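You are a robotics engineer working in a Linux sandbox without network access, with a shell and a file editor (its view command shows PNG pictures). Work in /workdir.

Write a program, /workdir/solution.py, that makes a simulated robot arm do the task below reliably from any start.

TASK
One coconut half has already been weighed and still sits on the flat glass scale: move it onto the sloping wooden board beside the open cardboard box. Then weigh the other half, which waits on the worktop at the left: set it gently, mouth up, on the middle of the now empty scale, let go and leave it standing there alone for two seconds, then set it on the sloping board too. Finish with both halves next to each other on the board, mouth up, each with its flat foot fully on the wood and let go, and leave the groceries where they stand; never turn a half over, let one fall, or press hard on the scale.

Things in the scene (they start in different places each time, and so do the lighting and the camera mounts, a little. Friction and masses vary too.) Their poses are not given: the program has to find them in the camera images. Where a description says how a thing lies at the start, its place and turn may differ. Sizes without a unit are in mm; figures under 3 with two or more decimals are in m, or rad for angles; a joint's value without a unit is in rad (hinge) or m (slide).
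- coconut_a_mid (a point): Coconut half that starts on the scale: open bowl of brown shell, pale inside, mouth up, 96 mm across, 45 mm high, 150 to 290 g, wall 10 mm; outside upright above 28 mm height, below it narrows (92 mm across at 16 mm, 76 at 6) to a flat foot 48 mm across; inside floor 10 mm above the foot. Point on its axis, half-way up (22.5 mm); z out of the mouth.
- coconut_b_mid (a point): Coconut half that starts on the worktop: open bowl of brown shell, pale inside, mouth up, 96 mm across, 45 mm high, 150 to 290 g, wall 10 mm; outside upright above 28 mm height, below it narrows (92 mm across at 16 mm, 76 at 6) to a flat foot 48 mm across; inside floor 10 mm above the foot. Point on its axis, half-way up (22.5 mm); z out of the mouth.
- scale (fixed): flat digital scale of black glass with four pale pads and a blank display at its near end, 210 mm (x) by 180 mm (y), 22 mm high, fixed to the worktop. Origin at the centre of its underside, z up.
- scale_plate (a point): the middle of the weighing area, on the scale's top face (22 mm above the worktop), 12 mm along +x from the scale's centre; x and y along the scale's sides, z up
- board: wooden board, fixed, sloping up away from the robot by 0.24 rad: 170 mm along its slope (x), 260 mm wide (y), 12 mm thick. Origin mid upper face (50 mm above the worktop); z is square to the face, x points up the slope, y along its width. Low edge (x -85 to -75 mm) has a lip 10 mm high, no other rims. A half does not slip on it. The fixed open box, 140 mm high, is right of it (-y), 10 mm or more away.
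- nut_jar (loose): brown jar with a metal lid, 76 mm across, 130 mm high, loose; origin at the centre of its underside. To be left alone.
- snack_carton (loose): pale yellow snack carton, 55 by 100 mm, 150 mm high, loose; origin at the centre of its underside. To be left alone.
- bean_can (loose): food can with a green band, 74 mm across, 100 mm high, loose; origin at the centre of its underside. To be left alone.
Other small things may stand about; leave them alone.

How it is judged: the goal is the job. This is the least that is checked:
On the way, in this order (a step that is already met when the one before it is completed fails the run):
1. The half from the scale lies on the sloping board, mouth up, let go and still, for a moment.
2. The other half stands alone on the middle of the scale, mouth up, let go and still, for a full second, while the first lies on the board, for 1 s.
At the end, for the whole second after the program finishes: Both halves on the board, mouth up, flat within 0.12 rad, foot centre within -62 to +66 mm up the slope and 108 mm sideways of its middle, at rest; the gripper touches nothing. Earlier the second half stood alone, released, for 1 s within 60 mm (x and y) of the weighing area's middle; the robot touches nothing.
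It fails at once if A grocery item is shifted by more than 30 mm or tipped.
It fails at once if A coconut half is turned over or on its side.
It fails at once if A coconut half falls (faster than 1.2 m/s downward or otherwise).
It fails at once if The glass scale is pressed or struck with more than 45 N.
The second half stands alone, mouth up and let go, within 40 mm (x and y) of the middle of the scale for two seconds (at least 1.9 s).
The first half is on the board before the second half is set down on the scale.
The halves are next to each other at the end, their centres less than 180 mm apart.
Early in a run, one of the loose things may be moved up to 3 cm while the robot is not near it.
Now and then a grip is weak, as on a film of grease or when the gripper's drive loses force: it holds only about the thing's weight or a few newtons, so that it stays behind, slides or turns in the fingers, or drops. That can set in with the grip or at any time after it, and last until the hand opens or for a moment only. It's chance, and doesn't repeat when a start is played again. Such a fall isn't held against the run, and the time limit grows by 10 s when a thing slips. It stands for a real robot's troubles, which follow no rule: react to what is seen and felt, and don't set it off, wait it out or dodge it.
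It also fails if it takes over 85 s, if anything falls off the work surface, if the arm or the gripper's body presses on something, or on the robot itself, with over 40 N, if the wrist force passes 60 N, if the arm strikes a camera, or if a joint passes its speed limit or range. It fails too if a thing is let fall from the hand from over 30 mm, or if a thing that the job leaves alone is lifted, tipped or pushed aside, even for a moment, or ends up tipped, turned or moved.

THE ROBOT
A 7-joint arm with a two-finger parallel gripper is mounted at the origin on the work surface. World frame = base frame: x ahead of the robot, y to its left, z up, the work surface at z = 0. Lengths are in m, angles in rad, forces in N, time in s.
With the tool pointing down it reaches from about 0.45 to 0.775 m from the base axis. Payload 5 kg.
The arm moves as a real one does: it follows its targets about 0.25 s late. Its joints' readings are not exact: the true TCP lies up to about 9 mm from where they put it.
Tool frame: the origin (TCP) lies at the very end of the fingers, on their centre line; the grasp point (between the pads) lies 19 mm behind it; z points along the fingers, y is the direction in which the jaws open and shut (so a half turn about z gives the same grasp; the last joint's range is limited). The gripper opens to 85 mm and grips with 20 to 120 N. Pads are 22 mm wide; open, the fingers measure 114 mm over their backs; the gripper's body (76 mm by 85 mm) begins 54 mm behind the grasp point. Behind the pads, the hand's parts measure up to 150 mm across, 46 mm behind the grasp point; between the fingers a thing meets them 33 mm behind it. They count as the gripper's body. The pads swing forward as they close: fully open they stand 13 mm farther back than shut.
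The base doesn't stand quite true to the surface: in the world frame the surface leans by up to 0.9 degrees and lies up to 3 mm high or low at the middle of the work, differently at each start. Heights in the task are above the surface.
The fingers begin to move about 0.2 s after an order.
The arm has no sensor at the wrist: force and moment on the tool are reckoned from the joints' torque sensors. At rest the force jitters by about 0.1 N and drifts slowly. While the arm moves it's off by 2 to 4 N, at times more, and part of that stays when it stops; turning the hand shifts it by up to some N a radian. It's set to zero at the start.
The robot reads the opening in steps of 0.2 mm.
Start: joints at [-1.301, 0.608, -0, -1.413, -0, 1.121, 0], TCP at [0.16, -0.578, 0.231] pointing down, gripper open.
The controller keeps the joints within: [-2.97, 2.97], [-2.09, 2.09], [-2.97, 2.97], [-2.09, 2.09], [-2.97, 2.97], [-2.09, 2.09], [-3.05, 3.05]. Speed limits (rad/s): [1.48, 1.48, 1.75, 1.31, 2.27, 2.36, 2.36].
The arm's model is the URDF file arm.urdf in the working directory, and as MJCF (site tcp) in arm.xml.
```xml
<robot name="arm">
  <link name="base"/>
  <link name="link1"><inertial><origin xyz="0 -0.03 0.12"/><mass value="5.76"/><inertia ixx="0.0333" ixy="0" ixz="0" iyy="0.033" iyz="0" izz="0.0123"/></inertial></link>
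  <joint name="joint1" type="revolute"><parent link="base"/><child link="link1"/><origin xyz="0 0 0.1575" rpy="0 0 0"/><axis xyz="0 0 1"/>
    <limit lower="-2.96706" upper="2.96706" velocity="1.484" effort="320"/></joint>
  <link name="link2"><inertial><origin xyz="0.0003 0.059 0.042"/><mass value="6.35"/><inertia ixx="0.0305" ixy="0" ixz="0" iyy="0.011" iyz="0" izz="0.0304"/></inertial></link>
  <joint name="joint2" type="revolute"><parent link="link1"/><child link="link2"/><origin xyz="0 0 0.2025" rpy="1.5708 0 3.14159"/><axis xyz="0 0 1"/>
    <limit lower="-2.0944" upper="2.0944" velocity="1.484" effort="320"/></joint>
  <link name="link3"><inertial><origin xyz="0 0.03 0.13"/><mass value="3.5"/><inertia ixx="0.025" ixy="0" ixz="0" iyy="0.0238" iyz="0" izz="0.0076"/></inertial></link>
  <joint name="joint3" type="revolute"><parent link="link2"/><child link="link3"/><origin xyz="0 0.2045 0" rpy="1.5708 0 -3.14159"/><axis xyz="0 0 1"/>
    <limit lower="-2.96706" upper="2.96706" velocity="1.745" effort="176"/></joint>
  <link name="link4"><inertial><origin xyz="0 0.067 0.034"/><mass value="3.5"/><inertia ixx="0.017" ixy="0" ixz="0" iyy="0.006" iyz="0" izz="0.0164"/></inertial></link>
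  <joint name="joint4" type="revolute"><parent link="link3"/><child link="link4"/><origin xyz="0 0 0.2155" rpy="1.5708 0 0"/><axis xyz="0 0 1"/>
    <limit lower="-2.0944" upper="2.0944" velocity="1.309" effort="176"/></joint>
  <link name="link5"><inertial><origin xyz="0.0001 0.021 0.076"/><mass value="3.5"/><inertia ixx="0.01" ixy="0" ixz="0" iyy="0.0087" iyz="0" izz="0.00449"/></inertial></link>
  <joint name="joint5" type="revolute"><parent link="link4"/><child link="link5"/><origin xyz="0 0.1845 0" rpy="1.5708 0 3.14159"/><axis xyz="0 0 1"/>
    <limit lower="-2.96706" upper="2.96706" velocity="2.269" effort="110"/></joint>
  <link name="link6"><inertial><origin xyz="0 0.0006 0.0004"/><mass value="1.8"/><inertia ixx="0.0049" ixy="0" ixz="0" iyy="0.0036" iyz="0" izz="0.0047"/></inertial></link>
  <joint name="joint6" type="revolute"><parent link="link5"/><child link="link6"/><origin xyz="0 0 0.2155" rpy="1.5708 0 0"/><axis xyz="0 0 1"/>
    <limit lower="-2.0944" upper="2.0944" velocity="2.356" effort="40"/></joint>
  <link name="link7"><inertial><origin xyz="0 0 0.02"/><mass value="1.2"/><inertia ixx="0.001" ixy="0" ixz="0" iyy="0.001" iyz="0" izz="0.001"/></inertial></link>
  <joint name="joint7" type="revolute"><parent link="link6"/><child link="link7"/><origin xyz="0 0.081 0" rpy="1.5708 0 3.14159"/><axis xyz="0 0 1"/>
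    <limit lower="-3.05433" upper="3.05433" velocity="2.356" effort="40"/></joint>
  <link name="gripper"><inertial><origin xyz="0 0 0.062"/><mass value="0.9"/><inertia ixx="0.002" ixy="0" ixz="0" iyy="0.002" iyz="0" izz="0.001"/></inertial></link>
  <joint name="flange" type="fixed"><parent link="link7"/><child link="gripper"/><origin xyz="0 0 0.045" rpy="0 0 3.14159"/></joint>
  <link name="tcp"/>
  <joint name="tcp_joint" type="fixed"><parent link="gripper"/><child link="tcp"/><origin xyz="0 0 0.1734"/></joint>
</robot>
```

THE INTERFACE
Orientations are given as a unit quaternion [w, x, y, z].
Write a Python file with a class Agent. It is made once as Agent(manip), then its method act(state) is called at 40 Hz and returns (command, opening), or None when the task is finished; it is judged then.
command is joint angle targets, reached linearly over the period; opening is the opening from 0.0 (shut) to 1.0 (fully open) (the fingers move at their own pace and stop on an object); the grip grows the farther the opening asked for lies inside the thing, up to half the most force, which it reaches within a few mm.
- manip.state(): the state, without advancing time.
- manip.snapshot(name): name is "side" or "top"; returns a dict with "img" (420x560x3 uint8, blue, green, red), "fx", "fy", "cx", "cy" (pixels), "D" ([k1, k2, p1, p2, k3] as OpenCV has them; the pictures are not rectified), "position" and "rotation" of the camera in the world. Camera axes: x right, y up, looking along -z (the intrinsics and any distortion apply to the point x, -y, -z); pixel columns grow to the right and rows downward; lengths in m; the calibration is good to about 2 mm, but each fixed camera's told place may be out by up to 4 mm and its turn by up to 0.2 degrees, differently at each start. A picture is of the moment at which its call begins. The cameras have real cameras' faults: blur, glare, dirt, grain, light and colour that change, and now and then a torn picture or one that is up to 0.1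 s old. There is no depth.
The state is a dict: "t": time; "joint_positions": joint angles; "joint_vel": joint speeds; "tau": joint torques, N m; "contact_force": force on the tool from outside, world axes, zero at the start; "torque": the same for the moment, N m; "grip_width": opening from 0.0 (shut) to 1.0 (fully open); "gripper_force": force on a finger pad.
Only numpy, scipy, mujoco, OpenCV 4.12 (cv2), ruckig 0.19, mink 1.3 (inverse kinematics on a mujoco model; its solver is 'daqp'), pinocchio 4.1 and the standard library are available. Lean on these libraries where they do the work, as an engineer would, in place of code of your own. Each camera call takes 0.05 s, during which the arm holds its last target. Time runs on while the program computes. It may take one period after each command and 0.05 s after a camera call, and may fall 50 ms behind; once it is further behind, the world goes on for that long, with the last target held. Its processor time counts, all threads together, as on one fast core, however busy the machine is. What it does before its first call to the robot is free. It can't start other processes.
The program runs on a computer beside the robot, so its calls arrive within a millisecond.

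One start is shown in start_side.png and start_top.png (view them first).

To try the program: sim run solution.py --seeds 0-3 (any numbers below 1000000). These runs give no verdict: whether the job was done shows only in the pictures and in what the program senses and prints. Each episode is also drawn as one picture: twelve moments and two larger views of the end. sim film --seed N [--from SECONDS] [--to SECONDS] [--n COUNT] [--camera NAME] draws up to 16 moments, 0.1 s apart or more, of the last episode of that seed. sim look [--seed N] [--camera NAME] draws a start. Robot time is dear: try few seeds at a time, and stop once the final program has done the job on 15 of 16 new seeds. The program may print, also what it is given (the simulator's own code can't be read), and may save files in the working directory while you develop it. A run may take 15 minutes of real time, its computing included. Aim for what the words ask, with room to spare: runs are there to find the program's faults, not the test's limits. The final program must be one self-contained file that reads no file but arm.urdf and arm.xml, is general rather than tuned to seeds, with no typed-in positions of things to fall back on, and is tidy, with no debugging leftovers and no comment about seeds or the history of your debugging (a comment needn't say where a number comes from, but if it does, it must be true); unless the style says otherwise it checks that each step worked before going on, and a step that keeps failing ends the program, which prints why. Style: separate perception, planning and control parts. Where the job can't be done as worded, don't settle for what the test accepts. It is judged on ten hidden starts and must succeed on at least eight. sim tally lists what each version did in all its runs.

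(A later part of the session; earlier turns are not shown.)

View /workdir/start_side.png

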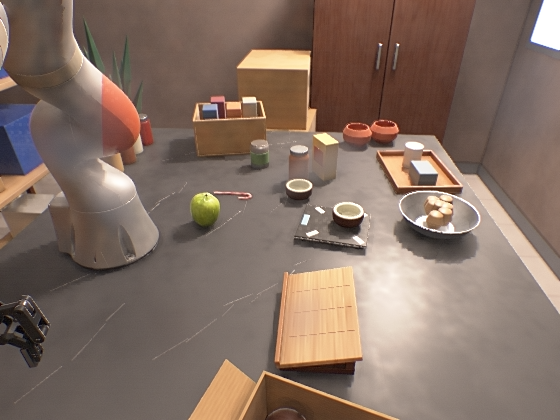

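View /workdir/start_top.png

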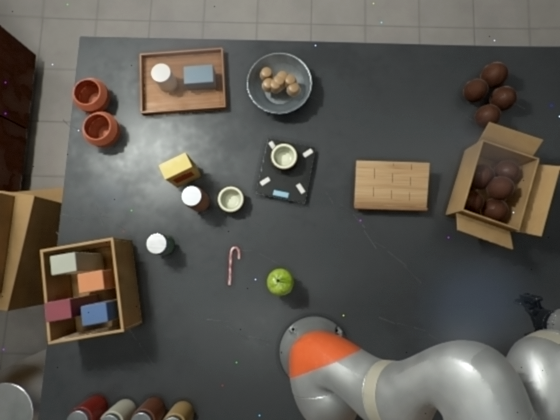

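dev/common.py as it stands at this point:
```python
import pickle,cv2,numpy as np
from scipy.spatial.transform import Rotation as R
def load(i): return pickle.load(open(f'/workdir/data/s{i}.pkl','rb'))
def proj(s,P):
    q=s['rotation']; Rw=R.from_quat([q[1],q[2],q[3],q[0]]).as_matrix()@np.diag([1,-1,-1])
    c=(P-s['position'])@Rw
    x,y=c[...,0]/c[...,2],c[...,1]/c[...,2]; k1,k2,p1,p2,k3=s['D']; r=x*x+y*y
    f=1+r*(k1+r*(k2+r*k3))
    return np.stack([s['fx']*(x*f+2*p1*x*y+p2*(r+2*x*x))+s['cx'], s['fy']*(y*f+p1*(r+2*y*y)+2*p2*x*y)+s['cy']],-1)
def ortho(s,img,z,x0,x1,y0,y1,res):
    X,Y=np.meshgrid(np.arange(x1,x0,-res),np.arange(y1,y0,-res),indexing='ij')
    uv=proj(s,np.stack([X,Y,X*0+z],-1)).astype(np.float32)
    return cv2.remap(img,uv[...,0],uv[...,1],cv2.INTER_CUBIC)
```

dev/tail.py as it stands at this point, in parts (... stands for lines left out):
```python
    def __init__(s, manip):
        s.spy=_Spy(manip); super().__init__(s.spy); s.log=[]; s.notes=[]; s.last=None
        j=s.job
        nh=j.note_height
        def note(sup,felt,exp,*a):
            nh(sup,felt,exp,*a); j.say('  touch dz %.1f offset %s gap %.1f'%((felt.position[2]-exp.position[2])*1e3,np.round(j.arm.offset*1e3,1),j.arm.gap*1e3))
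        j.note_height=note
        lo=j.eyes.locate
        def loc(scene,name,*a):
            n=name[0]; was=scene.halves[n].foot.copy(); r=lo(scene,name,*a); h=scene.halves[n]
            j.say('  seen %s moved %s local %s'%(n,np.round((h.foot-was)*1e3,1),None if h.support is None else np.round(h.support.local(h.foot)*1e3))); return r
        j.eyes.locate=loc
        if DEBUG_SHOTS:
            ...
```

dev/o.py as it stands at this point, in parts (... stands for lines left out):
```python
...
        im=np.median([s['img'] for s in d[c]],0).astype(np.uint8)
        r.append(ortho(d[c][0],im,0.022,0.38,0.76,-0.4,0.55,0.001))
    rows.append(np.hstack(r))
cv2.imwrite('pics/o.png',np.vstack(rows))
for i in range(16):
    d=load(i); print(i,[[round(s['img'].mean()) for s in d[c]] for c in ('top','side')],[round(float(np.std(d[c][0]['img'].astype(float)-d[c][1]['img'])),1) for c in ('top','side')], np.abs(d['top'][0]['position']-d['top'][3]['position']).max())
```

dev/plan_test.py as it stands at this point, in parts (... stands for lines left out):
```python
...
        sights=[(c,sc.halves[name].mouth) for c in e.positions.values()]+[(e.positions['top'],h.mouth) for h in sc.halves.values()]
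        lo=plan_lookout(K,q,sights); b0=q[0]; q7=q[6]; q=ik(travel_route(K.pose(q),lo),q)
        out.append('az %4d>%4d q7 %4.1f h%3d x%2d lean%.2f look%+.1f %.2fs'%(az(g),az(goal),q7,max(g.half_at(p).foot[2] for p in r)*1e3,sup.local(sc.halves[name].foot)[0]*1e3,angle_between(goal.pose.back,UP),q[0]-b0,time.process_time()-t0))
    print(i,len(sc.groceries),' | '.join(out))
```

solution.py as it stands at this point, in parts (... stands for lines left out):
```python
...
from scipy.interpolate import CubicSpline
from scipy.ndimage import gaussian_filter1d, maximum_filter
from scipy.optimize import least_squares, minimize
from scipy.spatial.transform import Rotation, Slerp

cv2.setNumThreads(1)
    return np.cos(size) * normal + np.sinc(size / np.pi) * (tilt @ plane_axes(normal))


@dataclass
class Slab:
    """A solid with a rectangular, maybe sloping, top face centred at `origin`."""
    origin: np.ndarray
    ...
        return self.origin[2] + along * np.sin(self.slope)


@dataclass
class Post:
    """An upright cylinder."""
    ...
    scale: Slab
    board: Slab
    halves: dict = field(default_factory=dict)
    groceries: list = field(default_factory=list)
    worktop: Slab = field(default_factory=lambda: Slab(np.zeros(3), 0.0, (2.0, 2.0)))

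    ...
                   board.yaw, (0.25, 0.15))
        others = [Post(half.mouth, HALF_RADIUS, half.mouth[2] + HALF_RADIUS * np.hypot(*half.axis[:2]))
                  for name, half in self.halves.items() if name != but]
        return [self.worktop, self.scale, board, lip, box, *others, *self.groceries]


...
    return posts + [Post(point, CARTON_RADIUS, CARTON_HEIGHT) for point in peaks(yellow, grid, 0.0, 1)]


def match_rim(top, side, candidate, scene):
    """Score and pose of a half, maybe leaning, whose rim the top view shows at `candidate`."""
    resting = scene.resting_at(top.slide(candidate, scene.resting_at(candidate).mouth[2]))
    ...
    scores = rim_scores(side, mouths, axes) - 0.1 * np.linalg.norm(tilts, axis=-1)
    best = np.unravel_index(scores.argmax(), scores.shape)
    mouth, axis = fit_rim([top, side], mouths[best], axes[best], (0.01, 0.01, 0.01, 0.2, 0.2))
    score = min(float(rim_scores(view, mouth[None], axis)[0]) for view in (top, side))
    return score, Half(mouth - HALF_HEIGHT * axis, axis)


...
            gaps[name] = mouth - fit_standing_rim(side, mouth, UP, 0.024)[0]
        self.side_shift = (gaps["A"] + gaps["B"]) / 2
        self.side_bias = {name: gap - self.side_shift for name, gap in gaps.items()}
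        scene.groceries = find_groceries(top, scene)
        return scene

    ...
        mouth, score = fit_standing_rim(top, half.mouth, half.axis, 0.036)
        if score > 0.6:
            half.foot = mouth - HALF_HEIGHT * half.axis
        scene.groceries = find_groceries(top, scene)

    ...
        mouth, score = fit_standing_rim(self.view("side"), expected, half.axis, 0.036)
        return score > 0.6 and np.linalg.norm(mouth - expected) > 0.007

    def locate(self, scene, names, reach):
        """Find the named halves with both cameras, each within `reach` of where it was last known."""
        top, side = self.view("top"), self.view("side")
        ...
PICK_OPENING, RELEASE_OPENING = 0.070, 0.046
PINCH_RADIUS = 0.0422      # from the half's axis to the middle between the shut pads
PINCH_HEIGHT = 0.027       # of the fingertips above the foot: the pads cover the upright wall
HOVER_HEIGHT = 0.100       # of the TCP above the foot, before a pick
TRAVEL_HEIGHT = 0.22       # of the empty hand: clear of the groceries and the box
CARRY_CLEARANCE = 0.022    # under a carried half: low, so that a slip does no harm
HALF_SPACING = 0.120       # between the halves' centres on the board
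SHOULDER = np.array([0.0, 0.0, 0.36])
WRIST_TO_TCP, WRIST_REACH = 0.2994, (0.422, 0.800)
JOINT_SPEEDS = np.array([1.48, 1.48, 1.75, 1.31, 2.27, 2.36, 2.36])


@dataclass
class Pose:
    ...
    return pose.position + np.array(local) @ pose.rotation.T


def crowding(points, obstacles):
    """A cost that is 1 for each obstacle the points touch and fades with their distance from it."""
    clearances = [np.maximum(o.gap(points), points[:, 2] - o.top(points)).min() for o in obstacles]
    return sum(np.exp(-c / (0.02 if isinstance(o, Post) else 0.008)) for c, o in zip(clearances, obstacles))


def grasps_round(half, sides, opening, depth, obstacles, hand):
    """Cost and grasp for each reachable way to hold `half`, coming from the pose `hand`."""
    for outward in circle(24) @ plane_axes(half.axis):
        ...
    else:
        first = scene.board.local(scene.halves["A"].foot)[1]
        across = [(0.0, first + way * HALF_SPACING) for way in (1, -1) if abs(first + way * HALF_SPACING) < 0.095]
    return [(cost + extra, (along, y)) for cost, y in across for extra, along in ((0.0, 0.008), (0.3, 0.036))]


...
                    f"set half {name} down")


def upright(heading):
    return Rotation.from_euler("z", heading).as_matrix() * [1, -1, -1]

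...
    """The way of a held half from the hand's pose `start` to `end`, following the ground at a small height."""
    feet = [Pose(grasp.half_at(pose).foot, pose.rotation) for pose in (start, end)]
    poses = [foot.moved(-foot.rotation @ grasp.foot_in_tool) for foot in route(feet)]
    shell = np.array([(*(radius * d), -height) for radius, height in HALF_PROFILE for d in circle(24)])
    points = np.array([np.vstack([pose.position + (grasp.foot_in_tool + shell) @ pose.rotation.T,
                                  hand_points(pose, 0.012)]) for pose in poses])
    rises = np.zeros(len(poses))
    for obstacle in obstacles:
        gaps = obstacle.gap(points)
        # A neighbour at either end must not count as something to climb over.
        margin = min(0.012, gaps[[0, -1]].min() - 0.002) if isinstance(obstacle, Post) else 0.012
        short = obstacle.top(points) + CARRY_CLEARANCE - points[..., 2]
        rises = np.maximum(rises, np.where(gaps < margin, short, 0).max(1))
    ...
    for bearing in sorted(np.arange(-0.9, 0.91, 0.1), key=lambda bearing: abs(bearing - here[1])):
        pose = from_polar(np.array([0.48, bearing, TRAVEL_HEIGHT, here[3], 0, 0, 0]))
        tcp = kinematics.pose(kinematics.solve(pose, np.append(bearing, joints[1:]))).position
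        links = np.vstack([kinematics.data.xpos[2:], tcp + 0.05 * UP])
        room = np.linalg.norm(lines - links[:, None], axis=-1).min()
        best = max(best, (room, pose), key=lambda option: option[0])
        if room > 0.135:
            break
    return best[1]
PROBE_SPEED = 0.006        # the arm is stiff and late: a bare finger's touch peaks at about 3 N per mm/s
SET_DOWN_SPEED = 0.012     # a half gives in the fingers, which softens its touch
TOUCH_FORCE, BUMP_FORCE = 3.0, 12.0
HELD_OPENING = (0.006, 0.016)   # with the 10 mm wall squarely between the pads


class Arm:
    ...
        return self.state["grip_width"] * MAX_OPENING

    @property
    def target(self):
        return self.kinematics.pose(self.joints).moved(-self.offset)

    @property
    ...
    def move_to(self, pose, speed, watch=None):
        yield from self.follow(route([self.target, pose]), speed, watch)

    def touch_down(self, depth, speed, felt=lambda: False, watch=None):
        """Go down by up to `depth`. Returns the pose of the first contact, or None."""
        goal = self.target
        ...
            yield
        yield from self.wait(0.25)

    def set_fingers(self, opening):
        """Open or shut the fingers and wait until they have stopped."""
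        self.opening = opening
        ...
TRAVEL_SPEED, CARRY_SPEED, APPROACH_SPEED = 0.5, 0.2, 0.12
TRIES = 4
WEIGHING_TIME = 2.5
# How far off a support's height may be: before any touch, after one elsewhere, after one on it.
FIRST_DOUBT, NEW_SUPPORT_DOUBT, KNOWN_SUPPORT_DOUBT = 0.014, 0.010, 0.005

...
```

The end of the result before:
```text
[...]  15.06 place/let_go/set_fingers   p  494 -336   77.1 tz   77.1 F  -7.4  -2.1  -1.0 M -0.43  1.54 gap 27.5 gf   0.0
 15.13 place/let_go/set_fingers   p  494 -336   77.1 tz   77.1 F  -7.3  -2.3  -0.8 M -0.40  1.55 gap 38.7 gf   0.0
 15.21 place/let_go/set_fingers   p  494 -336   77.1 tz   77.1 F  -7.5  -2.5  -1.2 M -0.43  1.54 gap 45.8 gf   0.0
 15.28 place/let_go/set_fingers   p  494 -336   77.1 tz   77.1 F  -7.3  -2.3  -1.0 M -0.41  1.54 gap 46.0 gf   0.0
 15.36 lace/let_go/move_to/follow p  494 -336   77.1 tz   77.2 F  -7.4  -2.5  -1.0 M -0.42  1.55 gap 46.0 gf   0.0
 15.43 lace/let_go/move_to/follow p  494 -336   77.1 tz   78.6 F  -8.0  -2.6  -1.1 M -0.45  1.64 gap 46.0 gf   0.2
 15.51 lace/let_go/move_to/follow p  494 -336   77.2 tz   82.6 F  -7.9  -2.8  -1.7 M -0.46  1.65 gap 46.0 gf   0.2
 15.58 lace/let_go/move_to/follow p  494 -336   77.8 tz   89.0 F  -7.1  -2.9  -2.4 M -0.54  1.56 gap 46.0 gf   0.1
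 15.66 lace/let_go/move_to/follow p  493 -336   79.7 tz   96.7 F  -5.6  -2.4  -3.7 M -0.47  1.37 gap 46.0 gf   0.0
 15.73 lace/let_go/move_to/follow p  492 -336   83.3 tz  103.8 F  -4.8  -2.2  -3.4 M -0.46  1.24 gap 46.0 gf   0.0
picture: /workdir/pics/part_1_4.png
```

View /workdir/pics/part_1_4.png

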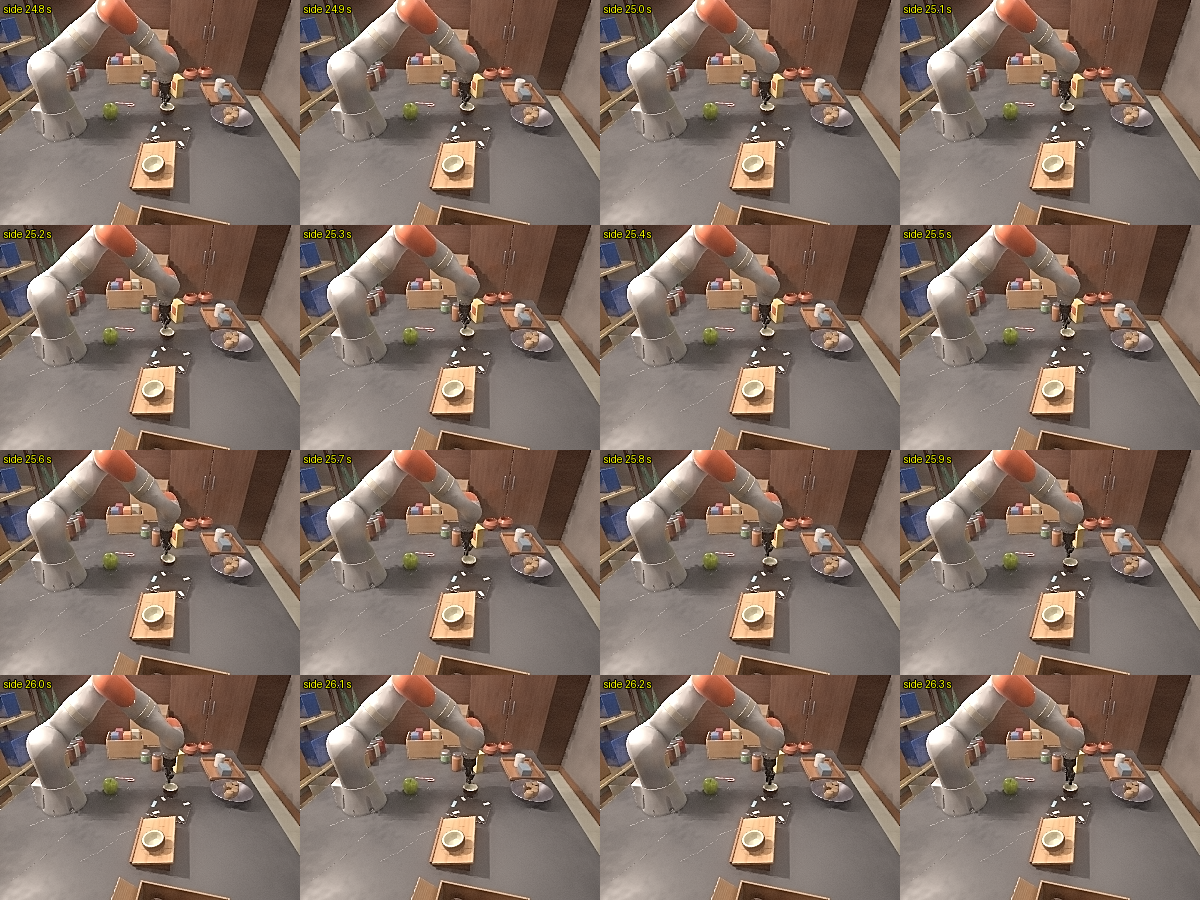

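```bash
cd /workdir; python - <<'E'
s=open('solution.py').read()
def rep(a,b,c=1):
    global s
    assert s.count(a)>=1,a
    s=s.replace(a,b)
def between(a,b,new):
    global s
    i=s.index(a); j=s.index(b,i); s=s[:i]+new+s[j:]

rep("from scipy.spatial.transform import Rotation, Slerp","from scipy.spatial import cKDTree\nfrom scipy.spatial.transform import Rotation")
rep('''@dataclass
class Half:''','''class Clutter:
    """Spots on the worktop that something unknown, and taken to be low, lies on."""
    height = 0.03

    def __init__(self, spots):
        self.spots = cKDTree(spots[:, :2])

    def gap(self, points):
        return np.minimum(self.spots.query(points[..., :2], distance_upper_bound=0.1)[0], 0.1)

    def top(self, points):
        return np.full(points.shape[:-1], self.height)


@dataclass
class Half:''')
rep("    groceries: list = field","    bystanders: list = field")
rep("*self.groceries]","*self.bystanders]")
rep("scene.groceries = find_groceries(top, scene)","scene.bystanders = [*find_groceries(top, scene), find_clutter(top, scene)]")
rep('''def match_rim(''','''def find_clutter(top, scene):
    """Whatever else stands out brightly from the worktop."""
    grid, _ = work_grid(0.01)
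    plan = np.dstack([top.sample(channel, grid) for channel in (top.green, top.red, top.red)]).astype(np.uint8)
    ground = cv2.medianBlur(plan, 45).astype(np.float32)
    found = ((plan - ground) / (ground + 40)).max(-1) > 0.2
    found &= (scene.scale.gap(grid) > 0.015) & (scene.board.gap(grid) > 0.03)
    for half in scene.halves.values():
        found &= np.linalg.norm(grid - top.slide(half.mouth, 0.01), axis=-1) > HALF_RADIUS + 0.016
    _, labels, stats, _ = cv2.connectedComponentsWithStats(found.astype(np.uint8))
    return Clutter(grid[found & (stats[labels, cv2.CC_STAT_AREA] > 15)])


def match_rim(''')
rep('''    score = min(float(rim_scores(view, mouth[None], axis)[0]) for view in (top, side))
    return score, Half''','''    scores = [float(rim_scores(view, mouth[None], axis)[0]) for view in (top, side)]
    return (min(scores) + np.mean(scores)) / 2, Half''')
between("    def locate(","# ====",'''    def locate(self, scene, name):
        """Find a half with both cameras, starting from where it was last known."""
        top, side = self.view("top"), self.view("side")

        def distance(candidate, half):
            return np.linalg.norm(top.slide(candidate, half.mouth[2]) - half.mouth)

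        last = scene.halves[name]
        candidates = [fit_standing_rim(top, last.mouth, last.axis, 0.03)[0],
                      *sorted((c for c in rim_candidates(top, 12) if distance(c, last) < 0.3),
                              key=lambda c: distance(c, last))[:4]]
        score, half = 0.0, None
        for candidate in candidates:
            if score < 0.75 and all(distance(candidate, other) > HALF_RADIUS
                                    for other in scene.halves.values() if other is not last):
                score, half = max((score, half), match_rim(top, side, candidate, scene), key=lambda m: m[0])
        if score < 0.45:
            raise Setback(f"cannot see half {name} mouth up")
        resting = scene.resting_at(half.foot)
        self.side_bias[name] = np.zeros(3)
        if angle_between(half.axis, resting.axis) < 0.13 and abs(half.foot[2] - resting.foot[2]) < 0.016:
            mouth = top.slide(half.mouth, resting.mouth[2])
            self.side_bias[name] = mouth - fit_standing_rim(side, mouth, resting.axis, 0.024)[0]
            half = Half(mouth - HALF_HEIGHT * resting.axis, resting.axis, resting.support)
        scene.halves[name] = half


''')
rep("CARRY_CLEARANCE = 0.022 ","CARRY_CLEARANCE = 0.025 ")
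rep("(0.02 if isinstance(o, Post) else 0.008)","(0.028 if isinstance(o, Post) else 0.008)")
rep("((0.0, 0.008), (0.3, 0.036))","((0.0, 0.016), (0.3, 0.036))")
rep('''def upright(heading)''','''def plan_refuge(scene, name, grasp, hand):
    """The hand's pose for setting a slipping half down on the nearest free, flat spot."""
    here = grasp.half_at(hand).foot
    obstacles = scene.obstacles(name)
    for radius in np.arange(0.0, 0.16, 0.02):
        for direction in circle(12 if radius else 1):
            half = scene.resting_at(here + np.append(radius * direction, 0))
            lean = Rotation.align_vectors(half.axis, hand.back)[0].as_matrix()
            pose = Pose(half.foot - lean @ hand.rotation @ grasp.foot_in_tool, lean @ hand.rotation)
            points = np.vstack([shell_points(grasp, pose), hand_points(pose, RELEASE_OPENING)])
            if (half.support.gap(half.foot) < -FOOT_RADIUS - 0.01 and in_reach(pose)
                    and all(clearance(points, o) > 0.008 for o in obstacles if o is not half.support
                            and o is not scene.worktop)):
                return pose
    return hand.moved((scene.resting_at(here).foot[2] - here[2]) * UP)


def upright(heading)''')
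between("def crowding(","def grasps_round",'''def shell_points(grasp, pose):
    """Points on the outside of the held half."""
    return pose.position + (grasp.foot_in_tool + SHELL) @ pose.rotation.T


def clearance(points, obstacle):
    return np.maximum(obstacle.gap(points), points[:, 2] - obstacle.top(points)).min()


def crowding(points, obstacles):
    """A cost that is 1 for each obstacle the points touch and fades with their distance from it."""
    return sum(np.exp(-clearance(points, o) / (0.028 if isinstance(o, Post) else 0.008)) for o in obstacles)


''')
rep('''2.36, 2.36])
''','''2.36, 2.36])
SHELL = np.array([(*(radius * d), -height) for radius, height in HALF_PROFILE for d in circle(24)])
''')
between("    shell = np.array([(*(radius","    rises = np.zeros",'''    points = np.array([np.vstack([shell_points(grasp, pose), hand_points(pose, 0.012)]) for pose in poses])
''')
rep("margin = min(0.012, gaps[[0, -1]].min() - 0.002) if isinstance(obstacle, Post) else 0.012","margin = 0.02 if isinstance(obstacle, Slab) else min(0.012, gaps[[0, -1]].min() - 0.002)")
rep('''        links = np.vstack([kinematics.data.xpos[2:], tcp + 0.05 * UP])
''','''        links = np.vstack([kinematics.data.xpos[2:], tcp + 0.05 * UP])
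        links = np.vstack([links, (links[1:] + links[:-1]) / 2])
''')
rep("room > 0.135","room > 0.15")
rep('''HELD_OPENING = (0.006, 0.016)   # with the 10 mm wall squarely between the pads
''','''HELD_GAP = (0.006, 0.015)  # between the pads, with the 10 mm wall squarely in them
FIRM_GRIP = 30.0           # half of what the shut fingers give
''')
rep('''    @property
    def target(self):''','''    @property
    def empty(self):
        return self.gap < HELD_GAP[0]

    def check_grip(self):
        force = self.state["gripper_force"]
        if not HELD_GAP[0] < self.gap < HELD_GAP[1] or force < FIRM_GRIP:
            raise Setback(f"the grip is not sound ({self.gap * 1000:.1f} mm, {force:.0f} N)")

    @property
    def target(self):''')
between("    def touch_down","    def set_fingers",'''    def touch_down(self, depth, speed, felt, recoil=0.0):
        """Go down by up to `depth`, until the tool is pushed or `felt()`. Returns that pose, or None."""
        goal = self.target
        pushes = deque(maxlen=20)
        for _ in range(int(depth / speed / PERIOD)):
            goal = goal.moved(-speed * PERIOD * UP)
            self.aim(goal)
            yield
            pushes.append(self.state["contact_force"][2])
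            if felt() or pushes[-1] - np.median(pushes) > TOUCH_FORCE:
                contact = goal.at_height(self.pose.position[2])
                self.aim(contact.moved(recoil * UP))
                yield from self.wait(0.15)
                return contact
        return None

    def ease_grip(self):
        """Let the grip fade and the pads just part, so that what they hold settles without a jolt."""
        for opening in np.linspace(self.gap, self.gap + 0.005, 16):
            self.opening = opening
            yield
        yield from self.wait(0.25)

''')
between("# How far off a support","class Agent",'''FIRST_DOUBT, LATER_DOUBT = 0.014, 0.011   # how far off a height may be, before and after the first touch


class Job:
    def __init__(self, manip):
        self.arm, self.eyes = Arm(), Eyes(manip)
        self.scene = None
        self.touches = []   # (half as it stood, the arm's height offset felt in it)
        self.released_at = 0.0

    def say(self, message):
        print(f"{self.arm.time:5.1f} s: {message}")

    def run(self):
        yield from self.survey()
        scene = self.scene
        yield from self.deliver("A", scene.board)
        self.eyes.refresh_from_top(scene, "B")
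        yield from self.deliver("B", scene.scale)
        yield from self.arm.wait(self.released_at + WEIGHING_TIME - self.arm.time)
        yield from self.deliver("B", scene.board)
        yield from self.inspect("A")
        for name in "AB":
            if not self.in_place(name, scene.board):
                yield from self.deliver(name, scene.board)
        self.say("done: both halves stand on the board")

    def survey(self):
        for _ in range(TRIES):
            try:
                self.scene = self.eyes.survey()
                return
            except Setback as setback:
                self.say(setback)
                yield from self.arm.wait(0.5)
        raise GiveUp("the scene could not be made out")

    def deliver(self, name, support):
        """Move a half to `support` and see that it stands there; try again if it does not."""
        for _ in range(TRIES):
            put = None
            try:
                grasp = yield from self.pick(name)
                put = yield from self.place(name, support, grasp)
            except Setback as setback:
                self.say(f"half {name}: {setback}")
            yield from self.let_go()
            yield from self.inspect(name)
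            if put is not None:
                self.learn_offset(put, self.scene.halves[name], support)
            if self.in_place(name, support):
                self.say(f"half {name} stands on the {'scale' if support is self.scene.scale else 'board'}")
                return
        raise GiveUp(f"half {name} was not in its place after {TRIES} tries")

    def learn_offset(self, put, half, support):
        """Correct the arm by how far from where it was put a half is seen, but not by a slide downhill."""
        error = (put - half.foot)[:2]
        if support.slope:
            error -= unit(support.axes[0, :2]) * (unit(support.axes[0, :2]) @ error)
        if half.support is support and np.linalg.norm(error) < 0.02:
            self.arm.offset[:2] += error

    def in_place(self, name, support):
        half = self.scene.halves[name]
        if half.support is not support:
            return False
        x, y = support.local(half.foot)
        if support is self.scene.scale:
            return max(abs(x - PLATE_OFFSET), abs(y)) < 0.025
        beside_first = np.linalg.norm(half.foot - self.scene.halves["A"].foot) < 0.16
        leaves_room = name == "B" or abs(y) > 0.03
        return -0.045 < x < 0.052 and abs(y) < 0.098 and beside_first and leaves_room

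    def pick(self, name):
        arm, scene = self.arm, self.scene
        half = scene.halves[name]
        known = [offset for other, offset in self.touches
                 if other.support is half.support and np.linalg.norm(other.foot - half.foot) < 0.12]
        if known:
            arm.offset[2] = known[-1]
        grasp = plan_pick(scene, name, arm.target)
        arm.opening = PICK_OPENING
        mouth = grasp.pose.moved(0.03 * half.axis)
        yield from arm.follow(travel_route(arm.target, mouth.moved(HOVER_HEIGHT * UP)), TRAVEL_SPEED)
        yield from arm.settle(0.01)
        if self.eyes.has_moved(scene, name):
            raise Setback("it is not where it was")
        if half.support and not known:
            yield from self.feel_floor(half, grasp, mouth)
            yield from arm.move_to(grasp.pose, APPROACH_SPEED)
        else:
            yield from arm.follow(route([arm.target, mouth, grasp.pose]), APPROACH_SPEED)
        yield from arm.settle(0.006)
        yield from arm.set_fingers(0.0)
        arm.check_grip()
        return grasp

    def feel_floor(self, half, grasp, mouth):
        """Touch the bowl's floor with the inner finger, and correct the arm's height by it."""
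        arm = self.arm
        doubt = LATER_DOUBT if self.touches else FIRST_DOUBT
        floor = grasp.pose.moved((HALF_FLOOR - PINCH_HEIGHT - tip_setback(PICK_OPENING)) * half.axis)
        yield from arm.follow(route([arm.target, mouth, floor.moved(doubt * UP)]), APPROACH_SPEED)
        yield from arm.settle()
        contact = yield from arm.touch_down(2 * doubt + 0.006, PROBE_SPEED,
                                            lambda: arm.state["gripper_force"] > 0.3, recoil=0.004)
        if contact is None:
            raise Setback("the finger did not find its floor")
        arm.offset[2] += contact.position[2] - floor.position[2]
        self.touches.append((half, arm.offset[2]))

    def place(self, name, support, grasp):
        """Carry the held half to `support` and set it down. Returns where its foot was put, if surely."""
        arm, scene = self.arm, self.scene
        goal = plan_place(scene, name, support, grasp).pose
        try:
            yield from arm.move_to(arm.target.moved(CARRY_CLEARANCE * UP), APPROACH_SPEED, arm.check_grip)
            yield from self.carry(name, grasp, goal, arm.check_grip)
        except Setback:
            if not arm.empty:
                yield from self.rescue(name, grasp)
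            scene.halves[name] = scene.resting_at(grasp.half_at(arm.pose).foot)
            raise
        scene.halves[name] = grasp.half_at(goal)
        sure = yield from self.set_down()
        return scene.halves[name].foot if sure else None

    def carry(self, name, grasp, goal, watch):
        """Bring the held half to just above the hand's pose `goal`."""
        arm = self.arm
        poses = carry_route(grasp, arm.target, goal.moved(CARRY_CLEARANCE * UP), self.scene.obstacles(name))
        yield from arm.follow(poses, CARRY_SPEED, watch)
        yield from arm.settle(0.004, watch)

    def set_down(self):
        """Lower the held half until it stands, and ease the grip. Returns whether all was as expected."""
        arm = self.arm
        contact = yield from arm.touch_down(CARRY_CLEARANCE + FIRST_DOUBT, SET_DOWN_SPEED, lambda: arm.empty)
        sure = contact is not None and not arm.empty and arm.state["gripper_force"] > FIRM_GRIP
        if not arm.empty:
            yield from arm.ease_grip()
        return sure

    def rescue(self, name, grasp):
        """Set a half that is still in the fingers down nearby, before it falls."""
        arm = self.arm

        def still_held():
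            if arm.empty:
                raise Setback("it dropped")

        try:
            yield from self.carry(name, grasp, plan_refuge(self.scene, name, grasp, arm.target), still_held)
        except Setback as setback:
            self.say(f"half {name}: {setback}")
        if not arm.empty:
            yield from self.set_down()

    def let_go(self):
        """Draw the fingers out of the half, opening them first if they are on its wall."""
        arm = self.arm
        if not arm.empty:
            yield from arm.set_fingers(max(arm.opening, RELEASE_OPENING))
        self.released_at = arm.time
        yield from arm.move_to(arm.target.moved(0.035 * arm.target.back), APPROACH_SPEED)

    def inspect(self, name):
        """Take the arm out of the cameras' way and find the half again, clearing more room if need be."""
        arm, scene, cameras = self.arm, self.scene, self.eyes.positions
        for room in (0.0, 0.06, 0.12, 0.2):
            sights = [(camera, scene.halves[name].mouth + [0, way * room, 0])
                      for camera in cameras.values() for way in (-1, 0, 1)]
            sights += [(cameras["top"], half.mouth) for half in scene.halves.values()]
            yield from arm.follow(travel_route(arm.target, plan_lookout(arm.kinematics, arm.joints, sights)),
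                                  TRAVEL_SPEED)
            yield from arm.settle(0.02)
            try:
                self.eyes.locate(scene, name)
                return
            except Setback as setback:
                self.say(setback)
        raise GiveUp(f"half {name} is lost")


''')
rep("HOVER_HEIGHT = 0.100       # of the TCP above the foot, before a pick","HOVER_HEIGHT = 0.045       # above the half's mouth, so that the side camera sees under the fingers")
open('solution.py','w').write(s)

t=open('dev/tail.py').read()
i=t.index("        nh=j.note_height"); k=t.index("        lo=j.eyes")
t=t[:i]+'''        td=j.arm.touch_down
        def tdn(depth,speed,*a,**k):
            z0=j.arm.target.position[2]; c=yield from td(depth,speed,*a,**k)
            j.say('  touch after %s mm; offset %s gap %.1f'%(None if c is None else round((z0-c.position[2])*1e3,1),np.round(j.arm.offset*1e3,1),j.arm.gap*1e3)); return c
        j.arm.touch_down=tdn
        global match_rim
        mr=match_rim
        def match_rim(top,side,c,scene):
            r=mr(top,side,c,scene); re=scene.resting_at(r[1].foot); s.m='score %.2f tilt %.2f dz %.1f'%(r[0],angle_between(r[1].axis,re.axis),(r[1].foot[2]-re.foot[2])*1e3)+getattr(s,'m',''); return r
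'''+t[k:]
t=t.replace("n=name[0]; was","n=name; s.m=''; was").replace("*1e3))); return r","*1e3))+' '+s.m); return r")
open('dev/tail.py','w').write(t)
E
sed -i 's/sc.groceries/sc.bystanders/' dev/plan_test.py; OMP_NUM_THREADS=1 python dev/plan_test.py
cat > dev/t2.py <<'E'
import sys; sys.path.insert(0,'/workdir')
from common import load
from solution import *
class M:
    def __init__(s,d): s.d=d; s.i=0
    def snapshot(s,n): s.i+=1; return s.d[n][s.i%4]
tiles=[]
for i in range(16):
    e=Eyes(M(load(i))); sc=e.survey(); top=e.view('top')
    im=cv2.resize(top.image.astype(np.uint8),None,fx=2,fy=2,interpolation=cv2.INTER_CUBIC)
    def poly(P,c): cv2.polylines(im,[np.rint((top.project(P)*2+.5)*16).astype(np.int32)],True,c,1,cv2.LINE_AA,4)
    for g in sc.bystanders[:-1]: poly(np.append(g.centre[:2],g.height)+g.radius*circle(30)@plane_axes(UP),(255,128,0))
    P=sc.bystanders[-1].spots.data; u=np.rint(top.project(np.c_[P,P[:,0]*0+.01])*2).astype(int).clip(0,[1119,839]); im[u[:,1],u[:,0]]=(0,0,255)
    g=plan_pick(sc,'B',Pose(np.array([.5,0,.2]),upright(0)))
    for p in top.project(hand_points(g.pose,.07)[:48]): cv2.circle(im,tuple(np.rint(p*2).astype(int)),2,(0,255,0),-1)
    tiles.append(im[240:620,230:730].copy())
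cv2.imwrite('pics/o.png',np.vstack([np.hstack(tiles[i:i+4]) for i in range(0,16,4)]))
E
python dev/t2.py
```

View /workdir/pics/o.png

```text
0 6 az   30>   0 q7  0.8 h 93 x16 lean0.24 look-0.2 0.08s | az  180> 165 q7  2.0 h 47 x12 lean0.00 look+0.4 0.07s | az  165> 104 q7  2.3 h 83 x16 lean0.24 look-0.4 0.07s
1 6 az   90>  61 q7 -0.3 h 79 x16 lean0.24 look-0.1 0.08s | az  180> 135 q7 -0.9 h 47 x12 lean0.00 look+0.5 0.07s | az  135>  90 q7 -0.7 h 79 x15 lean0.24 look-0.3 0.07s
2 6 az   45>  15 q7  0.7 h 87 x15 lean0.24 look-0.2 0.09s | az  -90> 180 q7  1.7 h 47 x12 lean0.00 look+0.5 0.07s | az  180> 180 q7  1.0 h 79 x15 lean0.24 look-0.3 0.07s
3 6 az  120>  76 q7 -0.4 h 84 x16 lean0.24 look-0.2 0.09s | az    0>   0 q7 -1.5 h 47 x12 lean0.00 look+0.4 0.07s | az    0>  31 q7 -2.6 h 82 x16 lean0.24 look-0.3 0.07s
4 6 az   90>  61 q7 -0.1 h 89 x15 lean0.24 look-0.2 0.07s | az  150> 120 q7 -0.5 h 47 x12 lean0.00 look+0.3 0.06s | az  120>  90 q7 -0.4 h 88 x16 lean0.24 look-0.4 0.07s
5 6 az   90>  61 q7 -0.4 h 88 x16 lean0.24 look-0.2 0.08s | az  165> 105 q7 -0.3 h 47 x11 lean0.00 look+0.4 0.07s | az  105>  31 q7  0.3 h 86 x15 lean0.24 look-0.3 0.07s
6 6 az  165> 105 q7 -1.3 h 98 x16 lean0.24 look-0.2 0.08s | az  150> 135 q7 -0.8 h 47 x11 lean0.00 look+0.4 0.06s | az  135>   0 q7  0.8 h 98 x16 lean0.24 look-0.4 0.06s
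7 6 az   90>  46 q7 -0.1 h 84 x15 lean0.24 look-0.2 0.08s | az  -60>   0 q7 -1.6 h 47 x11 lean0.00 look+0.6 0.07s | az    0>  15 q7 -2.6 h 79 x15 lean0.24 look-0.3 0.07s
8 6 az  165> 105 q7 -0.9 h 81 x15 lean0.24 look-0.2 0.09s | az -150> 180 q7 -1.4 h 47 x11 lean0.00 look+0.4 0.07s | az  180>  90 q7 -0.4 h 81 x16 lean0.24 look+0.4 0.08s
9 6 az  165> 105 q7 -1.3 h 98 x15 lean0.24 look-0.2 0.09s | az  165> 135 q7 -0.5 h 47 x11 lean0.00 look+0.4 0.06s | az  135>  15 q7  0.6 h 94 x36 lean0.24 look-0.5 0.06s
10 6 az   90>  46 q7 -0.2 h 92 x15 lean0.24 look-0.1 0.08s | az -165> 150 q7 -1.2 h 47 x12 lean0.00 look+0.5 0.08s | az  150>  31 q7  0.2 h 88 x16 lean0.24 look-0.3 0.07s
11 6 az  135>  76 q7 -0.8 h 98 x15 lean0.24 look+0.6 0.09s | az    0>   0 q7 -1.4 h 47 x11 lean0.00 look+0.5 0.06s | az    0>  15 q7 -2.7 h 89 x16 lean0.24 look+0.7 0.08s
12 6 az   90>  61 q7 -0.2 h 79 x15 lean0.24 look-0.1 0.08s | az    0>   0 q7 -1.7 h 47 x11 lean0.00 look+0.6 0.07s | az    0>  15 q7 -2.5 h 77 x15 lean0.24 look-0.3 0.07s
13 6 az   90>  46 q7 -0.2 h 93 x16 lean0.24 look-0.1 0.07s | az    0>   0 q7 -1.7 h 47 x11 lean0.00 look+0.5 0.07s | az    0>  15 q7 -2.7 h 85 x16 lean0.24 look-0.3 0.07s
14 6 az  105>  61 q7 -0.1 h 83 x16 lean0.24 look-0.2 0.08s | az  -15>   0 q7 -1.4 h 47 x12 lean0.00 look+0.5 0.07s | az    0>  15 q7 -2.3 h 78 x16 lean0.24 look-0.3 0.07s
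15 6 az   90>  61 q7 -0.3 h 80 x15 lean0.24 look-0.1 0.07s | az  180> 135 q7 -0.9 h 47 x11 lean0.00 look+0.5 0.07s | az  135>  31 q7  0.3 h 80 x16 lean0.24 look-0.3 0.07s
```

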